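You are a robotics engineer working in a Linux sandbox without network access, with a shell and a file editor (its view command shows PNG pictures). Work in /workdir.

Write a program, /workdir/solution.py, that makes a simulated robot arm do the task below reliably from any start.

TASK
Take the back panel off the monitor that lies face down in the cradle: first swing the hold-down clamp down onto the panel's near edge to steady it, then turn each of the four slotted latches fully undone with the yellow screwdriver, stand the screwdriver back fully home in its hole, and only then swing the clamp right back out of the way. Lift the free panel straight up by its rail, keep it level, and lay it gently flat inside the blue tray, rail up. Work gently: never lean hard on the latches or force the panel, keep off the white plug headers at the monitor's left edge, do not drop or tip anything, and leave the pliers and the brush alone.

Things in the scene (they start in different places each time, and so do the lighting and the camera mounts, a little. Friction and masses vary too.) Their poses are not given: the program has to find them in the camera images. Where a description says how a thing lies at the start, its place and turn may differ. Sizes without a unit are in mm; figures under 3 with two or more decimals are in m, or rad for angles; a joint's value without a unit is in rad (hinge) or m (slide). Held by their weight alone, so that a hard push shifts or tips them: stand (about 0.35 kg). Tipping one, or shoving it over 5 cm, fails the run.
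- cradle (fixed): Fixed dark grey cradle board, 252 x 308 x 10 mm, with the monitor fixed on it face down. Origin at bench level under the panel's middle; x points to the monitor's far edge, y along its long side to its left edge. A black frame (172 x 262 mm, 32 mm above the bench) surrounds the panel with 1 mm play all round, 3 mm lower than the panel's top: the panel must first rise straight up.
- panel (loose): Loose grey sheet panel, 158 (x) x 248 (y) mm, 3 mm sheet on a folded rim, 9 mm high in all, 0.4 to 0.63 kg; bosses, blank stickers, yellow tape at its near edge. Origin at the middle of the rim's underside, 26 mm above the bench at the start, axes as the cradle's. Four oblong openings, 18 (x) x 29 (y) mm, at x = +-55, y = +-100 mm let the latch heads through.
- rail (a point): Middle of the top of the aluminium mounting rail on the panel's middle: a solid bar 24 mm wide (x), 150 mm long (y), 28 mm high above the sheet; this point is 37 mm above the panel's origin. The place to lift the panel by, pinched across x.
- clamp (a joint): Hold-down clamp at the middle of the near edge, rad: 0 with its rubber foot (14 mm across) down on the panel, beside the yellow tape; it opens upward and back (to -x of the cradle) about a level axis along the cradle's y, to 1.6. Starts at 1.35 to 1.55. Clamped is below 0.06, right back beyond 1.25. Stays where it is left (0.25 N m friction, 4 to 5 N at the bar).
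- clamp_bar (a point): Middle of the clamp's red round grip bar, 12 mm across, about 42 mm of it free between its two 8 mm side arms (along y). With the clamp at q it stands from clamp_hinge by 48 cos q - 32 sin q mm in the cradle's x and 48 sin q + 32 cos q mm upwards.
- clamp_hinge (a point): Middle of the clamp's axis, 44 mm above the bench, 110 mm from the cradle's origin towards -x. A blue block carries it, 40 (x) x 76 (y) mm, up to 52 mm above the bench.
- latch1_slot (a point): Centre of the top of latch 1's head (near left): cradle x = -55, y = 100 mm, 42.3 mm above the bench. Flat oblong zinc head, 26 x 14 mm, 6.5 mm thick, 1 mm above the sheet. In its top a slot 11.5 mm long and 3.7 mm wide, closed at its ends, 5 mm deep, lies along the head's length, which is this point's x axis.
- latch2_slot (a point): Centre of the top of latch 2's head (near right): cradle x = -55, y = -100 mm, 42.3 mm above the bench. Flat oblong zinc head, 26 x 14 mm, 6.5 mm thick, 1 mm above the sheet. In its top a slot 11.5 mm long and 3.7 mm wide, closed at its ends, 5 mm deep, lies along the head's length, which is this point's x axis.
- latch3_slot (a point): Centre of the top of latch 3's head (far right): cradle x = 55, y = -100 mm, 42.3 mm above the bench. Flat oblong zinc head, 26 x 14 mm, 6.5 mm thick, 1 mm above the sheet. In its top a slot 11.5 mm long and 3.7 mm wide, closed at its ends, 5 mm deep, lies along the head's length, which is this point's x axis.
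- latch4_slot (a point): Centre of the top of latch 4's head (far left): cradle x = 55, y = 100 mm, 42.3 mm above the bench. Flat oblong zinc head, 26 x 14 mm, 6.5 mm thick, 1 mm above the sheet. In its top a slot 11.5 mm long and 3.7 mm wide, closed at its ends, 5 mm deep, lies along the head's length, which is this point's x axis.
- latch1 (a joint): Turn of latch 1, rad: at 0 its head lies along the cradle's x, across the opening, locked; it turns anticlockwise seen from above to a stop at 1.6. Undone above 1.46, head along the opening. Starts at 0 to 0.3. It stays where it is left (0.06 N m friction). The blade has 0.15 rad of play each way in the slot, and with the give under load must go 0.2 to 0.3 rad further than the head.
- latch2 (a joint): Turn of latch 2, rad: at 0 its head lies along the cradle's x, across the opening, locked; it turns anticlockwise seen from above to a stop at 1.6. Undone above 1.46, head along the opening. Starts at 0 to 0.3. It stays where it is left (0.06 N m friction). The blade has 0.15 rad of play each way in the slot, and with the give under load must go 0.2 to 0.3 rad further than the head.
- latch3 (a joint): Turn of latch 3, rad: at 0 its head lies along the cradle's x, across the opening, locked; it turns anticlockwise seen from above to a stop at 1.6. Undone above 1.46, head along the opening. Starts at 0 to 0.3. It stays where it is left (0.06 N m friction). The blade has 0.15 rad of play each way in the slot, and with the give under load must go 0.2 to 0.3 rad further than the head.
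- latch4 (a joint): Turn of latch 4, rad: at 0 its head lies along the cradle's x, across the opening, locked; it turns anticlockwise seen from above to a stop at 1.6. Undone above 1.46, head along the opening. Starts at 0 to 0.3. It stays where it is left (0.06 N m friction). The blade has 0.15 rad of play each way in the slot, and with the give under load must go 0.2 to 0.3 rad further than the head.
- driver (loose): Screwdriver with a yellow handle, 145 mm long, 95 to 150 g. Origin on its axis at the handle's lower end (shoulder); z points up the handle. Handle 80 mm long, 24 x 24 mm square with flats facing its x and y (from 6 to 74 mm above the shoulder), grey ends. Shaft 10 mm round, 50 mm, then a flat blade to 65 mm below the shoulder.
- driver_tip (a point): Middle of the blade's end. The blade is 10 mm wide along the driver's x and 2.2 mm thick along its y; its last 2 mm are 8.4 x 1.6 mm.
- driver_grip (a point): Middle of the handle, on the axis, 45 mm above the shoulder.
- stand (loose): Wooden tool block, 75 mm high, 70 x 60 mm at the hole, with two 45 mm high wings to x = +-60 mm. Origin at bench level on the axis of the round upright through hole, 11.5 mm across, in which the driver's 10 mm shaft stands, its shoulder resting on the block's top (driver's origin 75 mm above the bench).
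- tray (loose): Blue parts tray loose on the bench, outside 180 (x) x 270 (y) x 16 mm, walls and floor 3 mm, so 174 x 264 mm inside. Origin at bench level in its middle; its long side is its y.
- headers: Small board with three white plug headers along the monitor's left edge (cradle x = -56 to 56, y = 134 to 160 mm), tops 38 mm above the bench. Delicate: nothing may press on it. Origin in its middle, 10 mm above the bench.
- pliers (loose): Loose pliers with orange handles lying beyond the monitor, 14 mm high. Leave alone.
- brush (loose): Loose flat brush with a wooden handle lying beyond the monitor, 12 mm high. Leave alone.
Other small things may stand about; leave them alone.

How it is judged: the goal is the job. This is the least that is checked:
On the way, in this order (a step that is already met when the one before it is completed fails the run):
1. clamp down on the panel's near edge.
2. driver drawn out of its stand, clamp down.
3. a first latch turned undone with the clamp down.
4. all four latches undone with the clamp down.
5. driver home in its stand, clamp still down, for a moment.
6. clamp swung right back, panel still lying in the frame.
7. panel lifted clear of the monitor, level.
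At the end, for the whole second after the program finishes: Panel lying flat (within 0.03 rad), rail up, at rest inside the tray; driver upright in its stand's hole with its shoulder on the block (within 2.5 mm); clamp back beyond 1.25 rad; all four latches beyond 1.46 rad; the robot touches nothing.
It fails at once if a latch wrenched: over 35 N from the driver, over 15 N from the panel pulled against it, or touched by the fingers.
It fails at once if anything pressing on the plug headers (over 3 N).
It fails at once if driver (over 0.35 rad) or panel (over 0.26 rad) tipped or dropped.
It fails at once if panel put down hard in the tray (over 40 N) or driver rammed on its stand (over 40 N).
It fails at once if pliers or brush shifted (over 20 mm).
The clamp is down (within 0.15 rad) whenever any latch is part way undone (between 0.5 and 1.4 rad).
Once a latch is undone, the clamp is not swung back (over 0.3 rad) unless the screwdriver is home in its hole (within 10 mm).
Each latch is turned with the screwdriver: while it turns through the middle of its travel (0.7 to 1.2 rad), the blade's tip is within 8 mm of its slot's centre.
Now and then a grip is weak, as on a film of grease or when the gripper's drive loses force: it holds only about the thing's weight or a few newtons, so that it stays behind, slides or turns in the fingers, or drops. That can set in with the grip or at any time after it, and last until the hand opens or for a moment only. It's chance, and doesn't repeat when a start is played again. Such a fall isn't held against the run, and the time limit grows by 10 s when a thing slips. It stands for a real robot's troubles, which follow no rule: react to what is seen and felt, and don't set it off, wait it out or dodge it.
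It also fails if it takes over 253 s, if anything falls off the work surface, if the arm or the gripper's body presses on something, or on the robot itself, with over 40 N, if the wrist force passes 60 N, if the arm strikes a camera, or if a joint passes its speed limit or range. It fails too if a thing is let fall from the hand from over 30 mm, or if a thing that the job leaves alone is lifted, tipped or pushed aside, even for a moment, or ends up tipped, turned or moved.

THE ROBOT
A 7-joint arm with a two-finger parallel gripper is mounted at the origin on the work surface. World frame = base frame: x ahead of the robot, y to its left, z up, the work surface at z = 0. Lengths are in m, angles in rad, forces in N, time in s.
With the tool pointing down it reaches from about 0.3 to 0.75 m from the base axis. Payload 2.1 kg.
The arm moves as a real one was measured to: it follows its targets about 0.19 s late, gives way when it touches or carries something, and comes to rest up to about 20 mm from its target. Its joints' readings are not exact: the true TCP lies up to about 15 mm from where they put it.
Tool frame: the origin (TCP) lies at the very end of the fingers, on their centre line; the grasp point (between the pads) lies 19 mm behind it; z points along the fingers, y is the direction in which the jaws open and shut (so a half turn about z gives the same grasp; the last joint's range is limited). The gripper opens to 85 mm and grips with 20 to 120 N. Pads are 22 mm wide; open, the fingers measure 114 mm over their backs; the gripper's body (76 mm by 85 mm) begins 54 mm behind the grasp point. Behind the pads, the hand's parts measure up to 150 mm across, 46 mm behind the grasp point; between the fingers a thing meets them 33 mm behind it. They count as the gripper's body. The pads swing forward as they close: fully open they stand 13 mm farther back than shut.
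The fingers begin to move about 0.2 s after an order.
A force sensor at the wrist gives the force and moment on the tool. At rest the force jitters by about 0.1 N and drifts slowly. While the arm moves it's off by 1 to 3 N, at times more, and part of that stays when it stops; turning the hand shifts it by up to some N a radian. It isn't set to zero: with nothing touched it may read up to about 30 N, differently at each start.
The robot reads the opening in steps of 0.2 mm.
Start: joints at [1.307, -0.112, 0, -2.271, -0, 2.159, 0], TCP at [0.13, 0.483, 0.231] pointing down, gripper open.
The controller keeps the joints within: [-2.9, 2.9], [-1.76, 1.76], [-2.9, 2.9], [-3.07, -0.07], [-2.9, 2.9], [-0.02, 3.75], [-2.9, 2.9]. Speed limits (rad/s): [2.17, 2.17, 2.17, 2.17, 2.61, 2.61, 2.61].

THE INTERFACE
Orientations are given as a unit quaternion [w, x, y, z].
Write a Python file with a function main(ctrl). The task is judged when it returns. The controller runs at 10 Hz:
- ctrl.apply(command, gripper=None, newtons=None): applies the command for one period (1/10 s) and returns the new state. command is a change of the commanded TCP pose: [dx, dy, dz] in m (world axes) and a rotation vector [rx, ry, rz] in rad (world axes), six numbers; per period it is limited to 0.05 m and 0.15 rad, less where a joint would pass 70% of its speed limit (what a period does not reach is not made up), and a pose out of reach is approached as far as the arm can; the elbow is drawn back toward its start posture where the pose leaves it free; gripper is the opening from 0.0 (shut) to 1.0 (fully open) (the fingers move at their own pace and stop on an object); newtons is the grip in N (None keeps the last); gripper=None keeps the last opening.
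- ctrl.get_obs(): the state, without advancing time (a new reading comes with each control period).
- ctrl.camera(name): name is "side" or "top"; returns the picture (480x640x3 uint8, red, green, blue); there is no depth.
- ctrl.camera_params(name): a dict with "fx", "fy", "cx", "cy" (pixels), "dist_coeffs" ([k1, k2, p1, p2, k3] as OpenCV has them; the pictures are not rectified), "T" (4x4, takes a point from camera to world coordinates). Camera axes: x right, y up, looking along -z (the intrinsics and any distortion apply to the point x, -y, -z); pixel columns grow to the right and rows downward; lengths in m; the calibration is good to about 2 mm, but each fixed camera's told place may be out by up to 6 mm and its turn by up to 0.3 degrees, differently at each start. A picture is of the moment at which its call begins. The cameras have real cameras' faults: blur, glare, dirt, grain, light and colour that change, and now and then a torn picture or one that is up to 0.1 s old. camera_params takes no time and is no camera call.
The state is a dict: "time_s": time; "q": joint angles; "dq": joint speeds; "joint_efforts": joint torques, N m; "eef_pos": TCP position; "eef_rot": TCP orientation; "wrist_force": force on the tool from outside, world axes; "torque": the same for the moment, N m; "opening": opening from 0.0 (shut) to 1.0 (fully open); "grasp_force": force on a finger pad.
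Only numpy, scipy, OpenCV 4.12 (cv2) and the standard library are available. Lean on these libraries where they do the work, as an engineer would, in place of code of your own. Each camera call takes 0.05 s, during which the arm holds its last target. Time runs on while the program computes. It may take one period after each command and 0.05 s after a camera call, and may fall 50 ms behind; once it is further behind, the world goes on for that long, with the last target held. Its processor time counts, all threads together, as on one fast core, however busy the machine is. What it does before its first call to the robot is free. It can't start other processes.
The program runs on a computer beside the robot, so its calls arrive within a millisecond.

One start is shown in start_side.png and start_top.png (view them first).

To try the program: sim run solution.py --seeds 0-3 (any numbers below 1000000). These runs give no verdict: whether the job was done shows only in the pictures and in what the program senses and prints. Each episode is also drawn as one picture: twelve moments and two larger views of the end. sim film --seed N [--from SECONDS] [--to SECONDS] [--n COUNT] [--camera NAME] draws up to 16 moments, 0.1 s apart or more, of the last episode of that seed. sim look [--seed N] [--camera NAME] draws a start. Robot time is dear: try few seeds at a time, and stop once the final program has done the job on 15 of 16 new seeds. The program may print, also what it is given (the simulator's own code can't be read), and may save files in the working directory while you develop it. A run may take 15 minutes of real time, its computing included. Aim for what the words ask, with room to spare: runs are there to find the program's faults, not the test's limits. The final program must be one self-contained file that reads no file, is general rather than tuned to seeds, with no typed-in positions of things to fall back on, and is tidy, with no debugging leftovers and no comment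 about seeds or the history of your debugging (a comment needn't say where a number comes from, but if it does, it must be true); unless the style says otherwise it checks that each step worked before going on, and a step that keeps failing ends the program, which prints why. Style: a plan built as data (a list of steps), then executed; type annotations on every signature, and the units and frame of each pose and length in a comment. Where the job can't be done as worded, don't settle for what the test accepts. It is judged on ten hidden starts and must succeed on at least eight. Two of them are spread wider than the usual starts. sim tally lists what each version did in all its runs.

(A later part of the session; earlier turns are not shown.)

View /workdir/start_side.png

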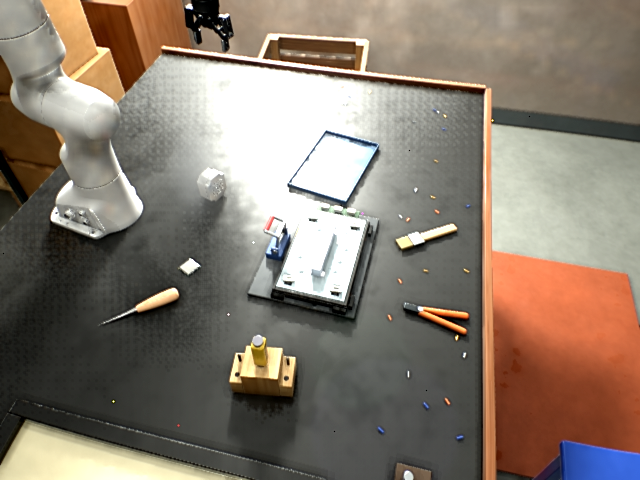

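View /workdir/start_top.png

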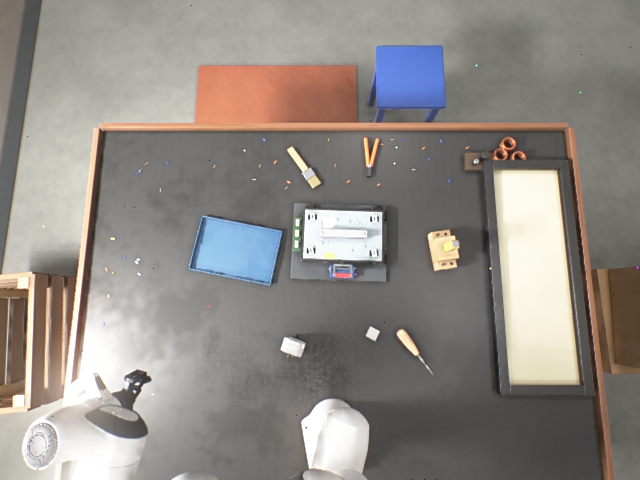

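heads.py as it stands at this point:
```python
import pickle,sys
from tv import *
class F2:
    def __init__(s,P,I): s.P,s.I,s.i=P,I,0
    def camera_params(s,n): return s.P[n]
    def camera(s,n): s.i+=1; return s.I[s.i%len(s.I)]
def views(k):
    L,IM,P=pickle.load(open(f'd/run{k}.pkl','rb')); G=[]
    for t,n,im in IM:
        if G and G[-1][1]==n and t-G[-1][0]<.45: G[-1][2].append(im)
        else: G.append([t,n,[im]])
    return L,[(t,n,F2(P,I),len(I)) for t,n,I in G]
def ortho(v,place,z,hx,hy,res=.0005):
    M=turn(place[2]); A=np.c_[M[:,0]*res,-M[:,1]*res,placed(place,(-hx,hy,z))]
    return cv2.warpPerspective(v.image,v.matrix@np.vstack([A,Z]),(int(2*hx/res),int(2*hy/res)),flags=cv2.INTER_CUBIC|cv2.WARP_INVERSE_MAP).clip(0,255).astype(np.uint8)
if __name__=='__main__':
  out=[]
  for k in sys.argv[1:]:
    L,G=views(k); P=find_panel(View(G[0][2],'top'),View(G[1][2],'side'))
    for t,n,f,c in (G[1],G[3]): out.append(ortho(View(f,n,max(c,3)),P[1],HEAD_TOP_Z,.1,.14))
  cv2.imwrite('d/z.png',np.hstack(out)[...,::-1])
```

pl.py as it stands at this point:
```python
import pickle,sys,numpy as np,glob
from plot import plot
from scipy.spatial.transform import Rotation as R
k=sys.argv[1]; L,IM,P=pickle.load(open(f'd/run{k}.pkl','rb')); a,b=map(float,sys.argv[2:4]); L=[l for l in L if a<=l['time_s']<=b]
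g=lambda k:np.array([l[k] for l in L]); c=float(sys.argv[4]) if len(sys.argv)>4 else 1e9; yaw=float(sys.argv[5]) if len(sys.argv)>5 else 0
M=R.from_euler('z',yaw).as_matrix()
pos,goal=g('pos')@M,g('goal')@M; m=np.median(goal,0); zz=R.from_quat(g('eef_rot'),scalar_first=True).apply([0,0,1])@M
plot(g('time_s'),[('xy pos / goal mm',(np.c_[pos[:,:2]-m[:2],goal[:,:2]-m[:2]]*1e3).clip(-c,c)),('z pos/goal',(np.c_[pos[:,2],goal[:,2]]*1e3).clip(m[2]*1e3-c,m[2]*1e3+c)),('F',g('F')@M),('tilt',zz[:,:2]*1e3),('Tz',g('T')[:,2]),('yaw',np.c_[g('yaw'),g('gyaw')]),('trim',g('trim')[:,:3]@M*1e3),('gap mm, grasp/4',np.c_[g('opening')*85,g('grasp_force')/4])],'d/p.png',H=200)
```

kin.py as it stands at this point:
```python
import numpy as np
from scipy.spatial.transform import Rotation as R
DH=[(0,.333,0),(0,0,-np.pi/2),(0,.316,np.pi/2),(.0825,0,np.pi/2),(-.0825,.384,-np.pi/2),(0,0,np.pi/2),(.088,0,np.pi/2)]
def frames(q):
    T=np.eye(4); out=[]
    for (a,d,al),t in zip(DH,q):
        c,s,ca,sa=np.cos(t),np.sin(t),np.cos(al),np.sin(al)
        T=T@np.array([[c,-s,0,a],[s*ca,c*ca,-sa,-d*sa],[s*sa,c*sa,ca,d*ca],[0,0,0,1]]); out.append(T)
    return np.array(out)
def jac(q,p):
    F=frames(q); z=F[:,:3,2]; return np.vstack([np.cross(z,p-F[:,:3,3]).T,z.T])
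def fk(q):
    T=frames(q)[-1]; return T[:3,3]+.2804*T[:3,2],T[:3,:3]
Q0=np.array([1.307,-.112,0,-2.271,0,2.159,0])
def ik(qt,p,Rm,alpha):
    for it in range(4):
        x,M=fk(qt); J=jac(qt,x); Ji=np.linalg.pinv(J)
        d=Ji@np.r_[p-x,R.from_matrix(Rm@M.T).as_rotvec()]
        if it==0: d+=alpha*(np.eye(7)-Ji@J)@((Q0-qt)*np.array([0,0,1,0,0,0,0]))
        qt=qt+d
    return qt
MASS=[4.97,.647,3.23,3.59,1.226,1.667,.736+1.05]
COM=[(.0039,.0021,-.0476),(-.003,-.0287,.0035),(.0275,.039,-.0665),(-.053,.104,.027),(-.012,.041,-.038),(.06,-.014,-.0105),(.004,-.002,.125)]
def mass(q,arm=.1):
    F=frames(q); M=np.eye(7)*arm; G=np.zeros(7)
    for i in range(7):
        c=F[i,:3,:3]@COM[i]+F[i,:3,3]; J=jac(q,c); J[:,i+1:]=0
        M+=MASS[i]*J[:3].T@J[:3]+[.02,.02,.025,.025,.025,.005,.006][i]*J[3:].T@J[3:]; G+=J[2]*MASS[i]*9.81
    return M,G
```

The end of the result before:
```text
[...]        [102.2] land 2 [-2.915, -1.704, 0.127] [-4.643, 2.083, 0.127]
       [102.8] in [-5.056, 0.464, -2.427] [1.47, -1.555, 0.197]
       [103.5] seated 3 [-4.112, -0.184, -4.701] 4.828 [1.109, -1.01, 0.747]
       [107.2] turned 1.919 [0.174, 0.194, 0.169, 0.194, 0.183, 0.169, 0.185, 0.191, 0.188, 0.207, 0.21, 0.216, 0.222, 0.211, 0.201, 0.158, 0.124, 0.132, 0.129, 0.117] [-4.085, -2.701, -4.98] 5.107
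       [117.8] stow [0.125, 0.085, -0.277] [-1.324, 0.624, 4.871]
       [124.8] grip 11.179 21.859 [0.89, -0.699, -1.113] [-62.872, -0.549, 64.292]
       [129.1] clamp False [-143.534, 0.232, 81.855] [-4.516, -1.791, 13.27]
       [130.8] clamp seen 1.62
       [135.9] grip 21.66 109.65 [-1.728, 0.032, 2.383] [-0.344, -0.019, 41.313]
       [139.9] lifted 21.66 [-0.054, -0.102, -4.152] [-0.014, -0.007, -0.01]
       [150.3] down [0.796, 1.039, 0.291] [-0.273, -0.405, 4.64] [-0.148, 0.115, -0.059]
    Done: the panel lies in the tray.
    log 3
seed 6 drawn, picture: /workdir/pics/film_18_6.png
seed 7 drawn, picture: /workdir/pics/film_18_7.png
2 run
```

```bash
cd /workdir; cat > trayv.py <<'E'
from heads import *
rows=[]
for k in sys.argv[1:]:
    L,G=views(k); top,side=View(G[0][2],'top'),View(G[1][2],'side'); P=find_panel(top,side); T=find_tray(top,side,(P[1]-P[0])*[1,1,0])
    r=[]
    for (t,n,f,c),z in zip(G[-6:],(.057,.057,.035,.035,.012,.012)):
        v=View(f,n,max(c,3)); r.append(ortho(v,T[int(n=='side')],z,.125,.17,.0008))
    rows.append(np.hstack(r))
cv2.imwrite('d/z.png',np.vstack(rows)[...,::-1])
E
python3 trayv.py 4 3; python3 pl.py 4 146 176
```

View /workdir/d/z.png

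View /workdir/d/p.png

View /workdir/pics/film_18_6.png

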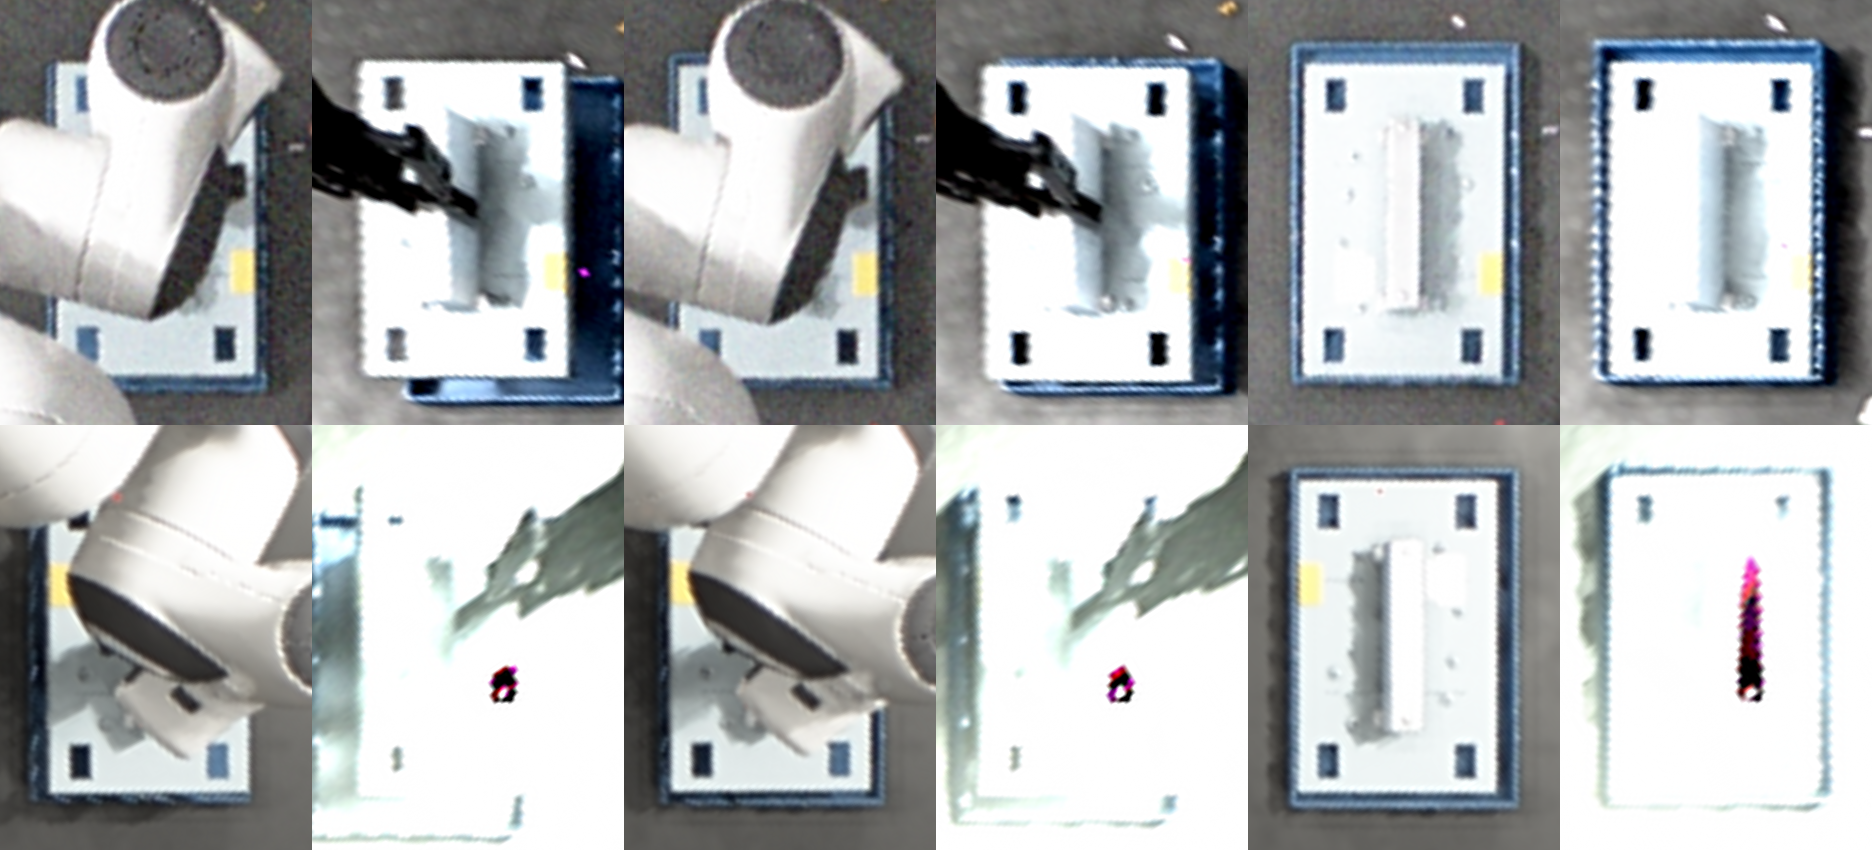

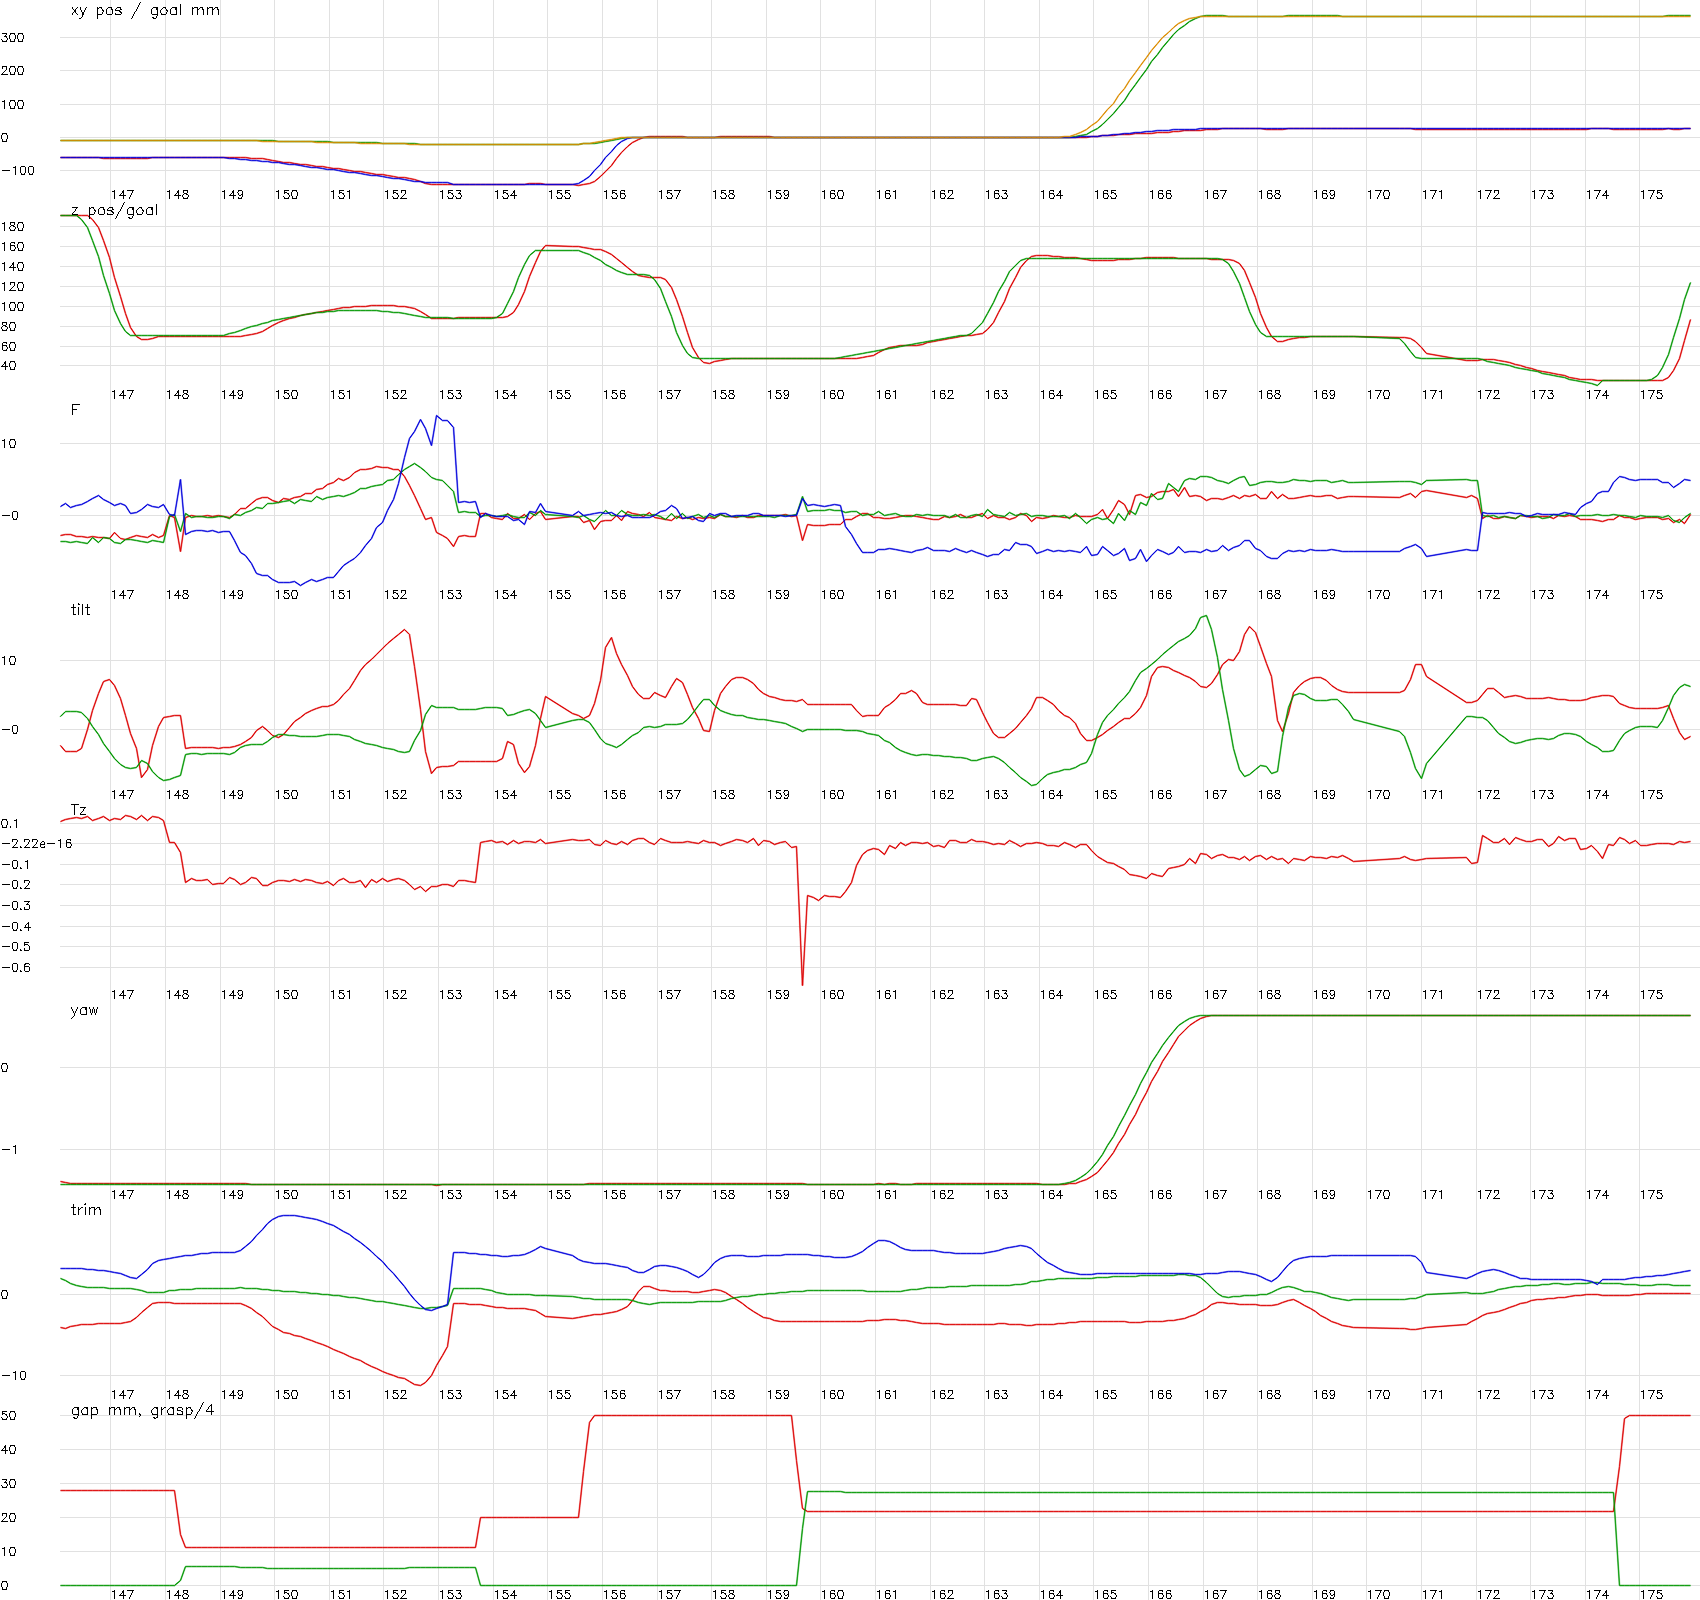

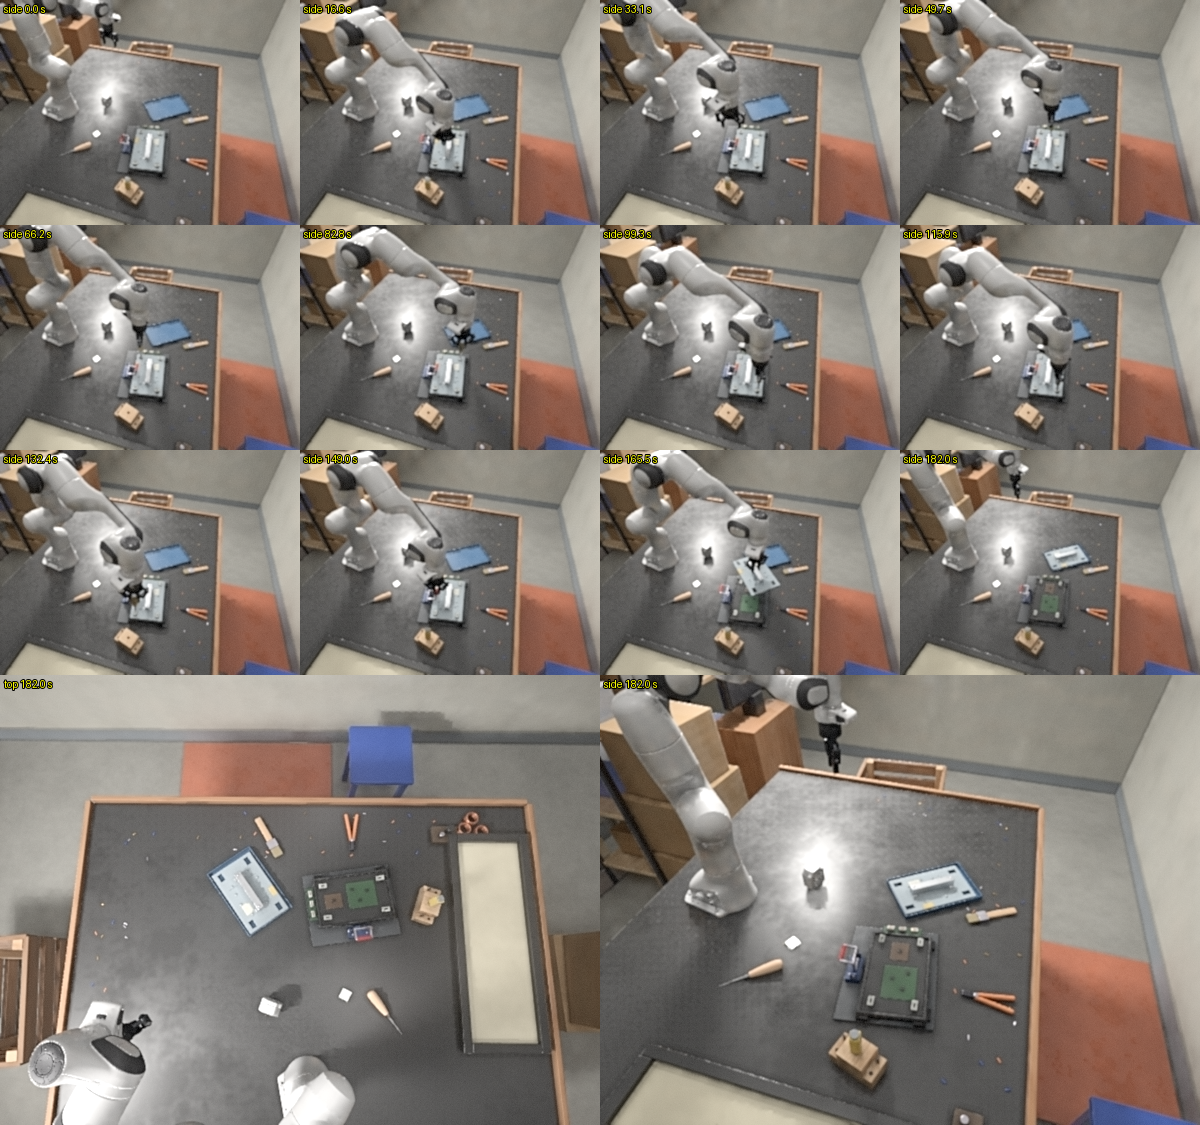

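```bash
cd /workdir; ls d src; cat > cal.py <<'E'
from heads import *
import kin
from scipy.optimize import least_squares
# times of contacts read from the printed logs: rail z, far, near, end (fingers); grip; landings; seats
RUNS={2:dict(f=[8.6,10.9,14.7,19.6],g=36.4,land=[61.8,74.0,91.2,107.8],seat=[63.7,75.7,95.2,111.1],end=[67.7,79.7,100.9,116.8]),
      1:dict(f=[8.6,11.0,14.8,19.8],g=36.2,land=[61.0,72.8,96.7,116.1],seat=[63.0,74.6,99.0,118.3],end=[66.9,78.7,103.1,122.5]),
      4:dict(f=[9.1,11.8,16.0,21.4],g=38.7,land=[66.8,78.5,115.6,126.6],seat=[69.4,80.0,116.8,127.6],end=[73.2,84.1,120.9,131.4],pg=160.3,pd=174.3),
      3:dict(f=[8.6,11.1,15.2,20.4],g=38.4,land=[66.3,78.7,89.5,102.2],seat=[69.5,80.0,92.8,103.5],end=[73.8,83.8,96.5,107.2],pg=135.9,pd=150.3)}
D={}
for k,r in RUNS.items():
    L,G=views(k); top,side=View(G[0][2],'top'),View(G[1][2],'side'); P=find_panel(top,side); mm=(P[1]-P[0])*[1,1,0]; S=find_stand(top,side,mm)
    T=np.array([l['time_s'] for l in L]); Q=lambda t:L[np.argmin(abs(T-t))]['q']
    d={n:(np.array([Q(t) for t in v]) if isinstance(v,list) else Q(v)) for n,v in r.items()}; d.update(P=P,S=S)
    if 'pd' in r:
        tr=find_tray(top,side,mm); v=View(G[-2][2],'top'); b=[(.079,.124,.012,.012),(.012,.075,.012,.04)]; d['PT']=fit_near(v,b,tr[0],.009)[0]; print(k,'panel-tray',(d['PT']-tr[0])*1e3,'lever',(tr[0]-P[0])[:2])
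    D[k]=d
def res(x,ks):
    dq=x[:7]*1e-3; out=[x[:7]/10]
    for i,k in enumerate(ks):
        d=D[k]; y=x[7+6*i:13+6*i]*1e-3; cr=d['P'][0]+y[:3]; tool=y[3:]+[0,0,.1]
        def loc(q,t=(0,0,0)):
            p,M=kin.fk(q+dq); return (p+M@t-[cr[0],cr[1],0])@turn(cr[2])*1e3
        out+=[y[:3]*1e3/[4,4,3]]
        f=[loc(q) for q in d['f']]; out+=[[(f[0][2]-35)/1,(f[1][0]+f[2][0])/2/.7,(f[3][1]-85)/1]]
        for j,n in enumerate((1,4,3,2)):
            out+=[[(loc(d['land'][j],tool)[2]-42.3)/.2],(loc(d['seat'][j],tool)[:2]-np.array(LATCHES[n])*1e3)/.7,(loc(d['end'][j],tool)[:2]-np.array(LATCHES[n])*1e3)/1.]
        rel=lambda p:np.r_[p[:2]-d['P'][0,:2],0]@turn(d['P'][0,2])*1e3
        out+=[(loc(d['g'],tool)-rel(d['S'][0])-[0,0,10])/[1.5,3,.5]]
        if 'pd' in d: out+=[(loc(d['pd'])-loc(d['pg'])-rel(d['PT'])+[0,0,23])/1.5]
    return np.concatenate(out)
for ks in ([2],[1],[4],[3],[2,1,4,3]):
    s=least_squares(res,np.zeros(7+6*len(ks)),args=(ks,)); print(ks,round(2*s.cost,1),len(s.fun),s.x[:7].round(1),s.x[7:].round(1))
print(np.sqrt(np.diag(np.linalg.inv(s.jac.T@s.jac)))[:7])
E
python3 cal.py
```

```text
d:
all_side.png
all_top.png
arm1.pkl
p.png
p1.png
run0.pkl
run1.pkl
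run2.pkl
run3.pkl
run4.pkl
s0.pkl
s1.pkl
s10.pkl
s11.pkl
s2.pkl
s3.pkl
s4.pkl
s5.pkl
s6.pkl
s7.pkl
s8.pkl
s9.pkl
z.png
z2.png

src:
a_head.py
b_vision.py
c_arm.py
d_job.py
4 panel-tray [-5.41  -2.647 -5.84 ] lever [0.025 0.365]
3 panel-tray [-3.321 -4.882 -1.544] lever [-0.111  0.419]
[2] 9.9 36 [ 3.3  8.5  4.7 -1.6  6.6 -7.4 -0. ] [ 5.1 -0.5 -0.3 -3.6 -1.1 -0.5]
[1] 5.5 36 [ 1.7  9.2  5.5 -0.8  4.5 -6.6 -0. ] [ 2.2 -1.9  0.3 -4.4 -1.2 -0.3]
[4] 13.6 39 [ 7.5  7.   5.4 -5.2  4.6 -3.2  0. ] [ 1.5  4.5 -2.3 -7.7 -0.7 -1.3]
[3] 14.4 39 [ 6.1  7.2  4.2 -4.5  7.9 -3.5  0. ] [ 0.6  2.6 -1.4 -7.8  0.1 -1.8]
[2, 1, 4, 3] 41.1 129 [ 4.2  8.1  5.3 -2.5  7.6 -6.4 -0. ] [ 5.2  0.7  0.9 -3.7 -1.1 -0.6  2.   0.1  2.3 -4.4 -1.1 -0.4  1.1  3.2 -4.1 -7.6 -0.8 -1.1  0.4  2.2 -1.9 -7.8  0.1 -1.8]
[ 4.978  1.053  4.143  2.44   3.538  3.286 10.   ]
```

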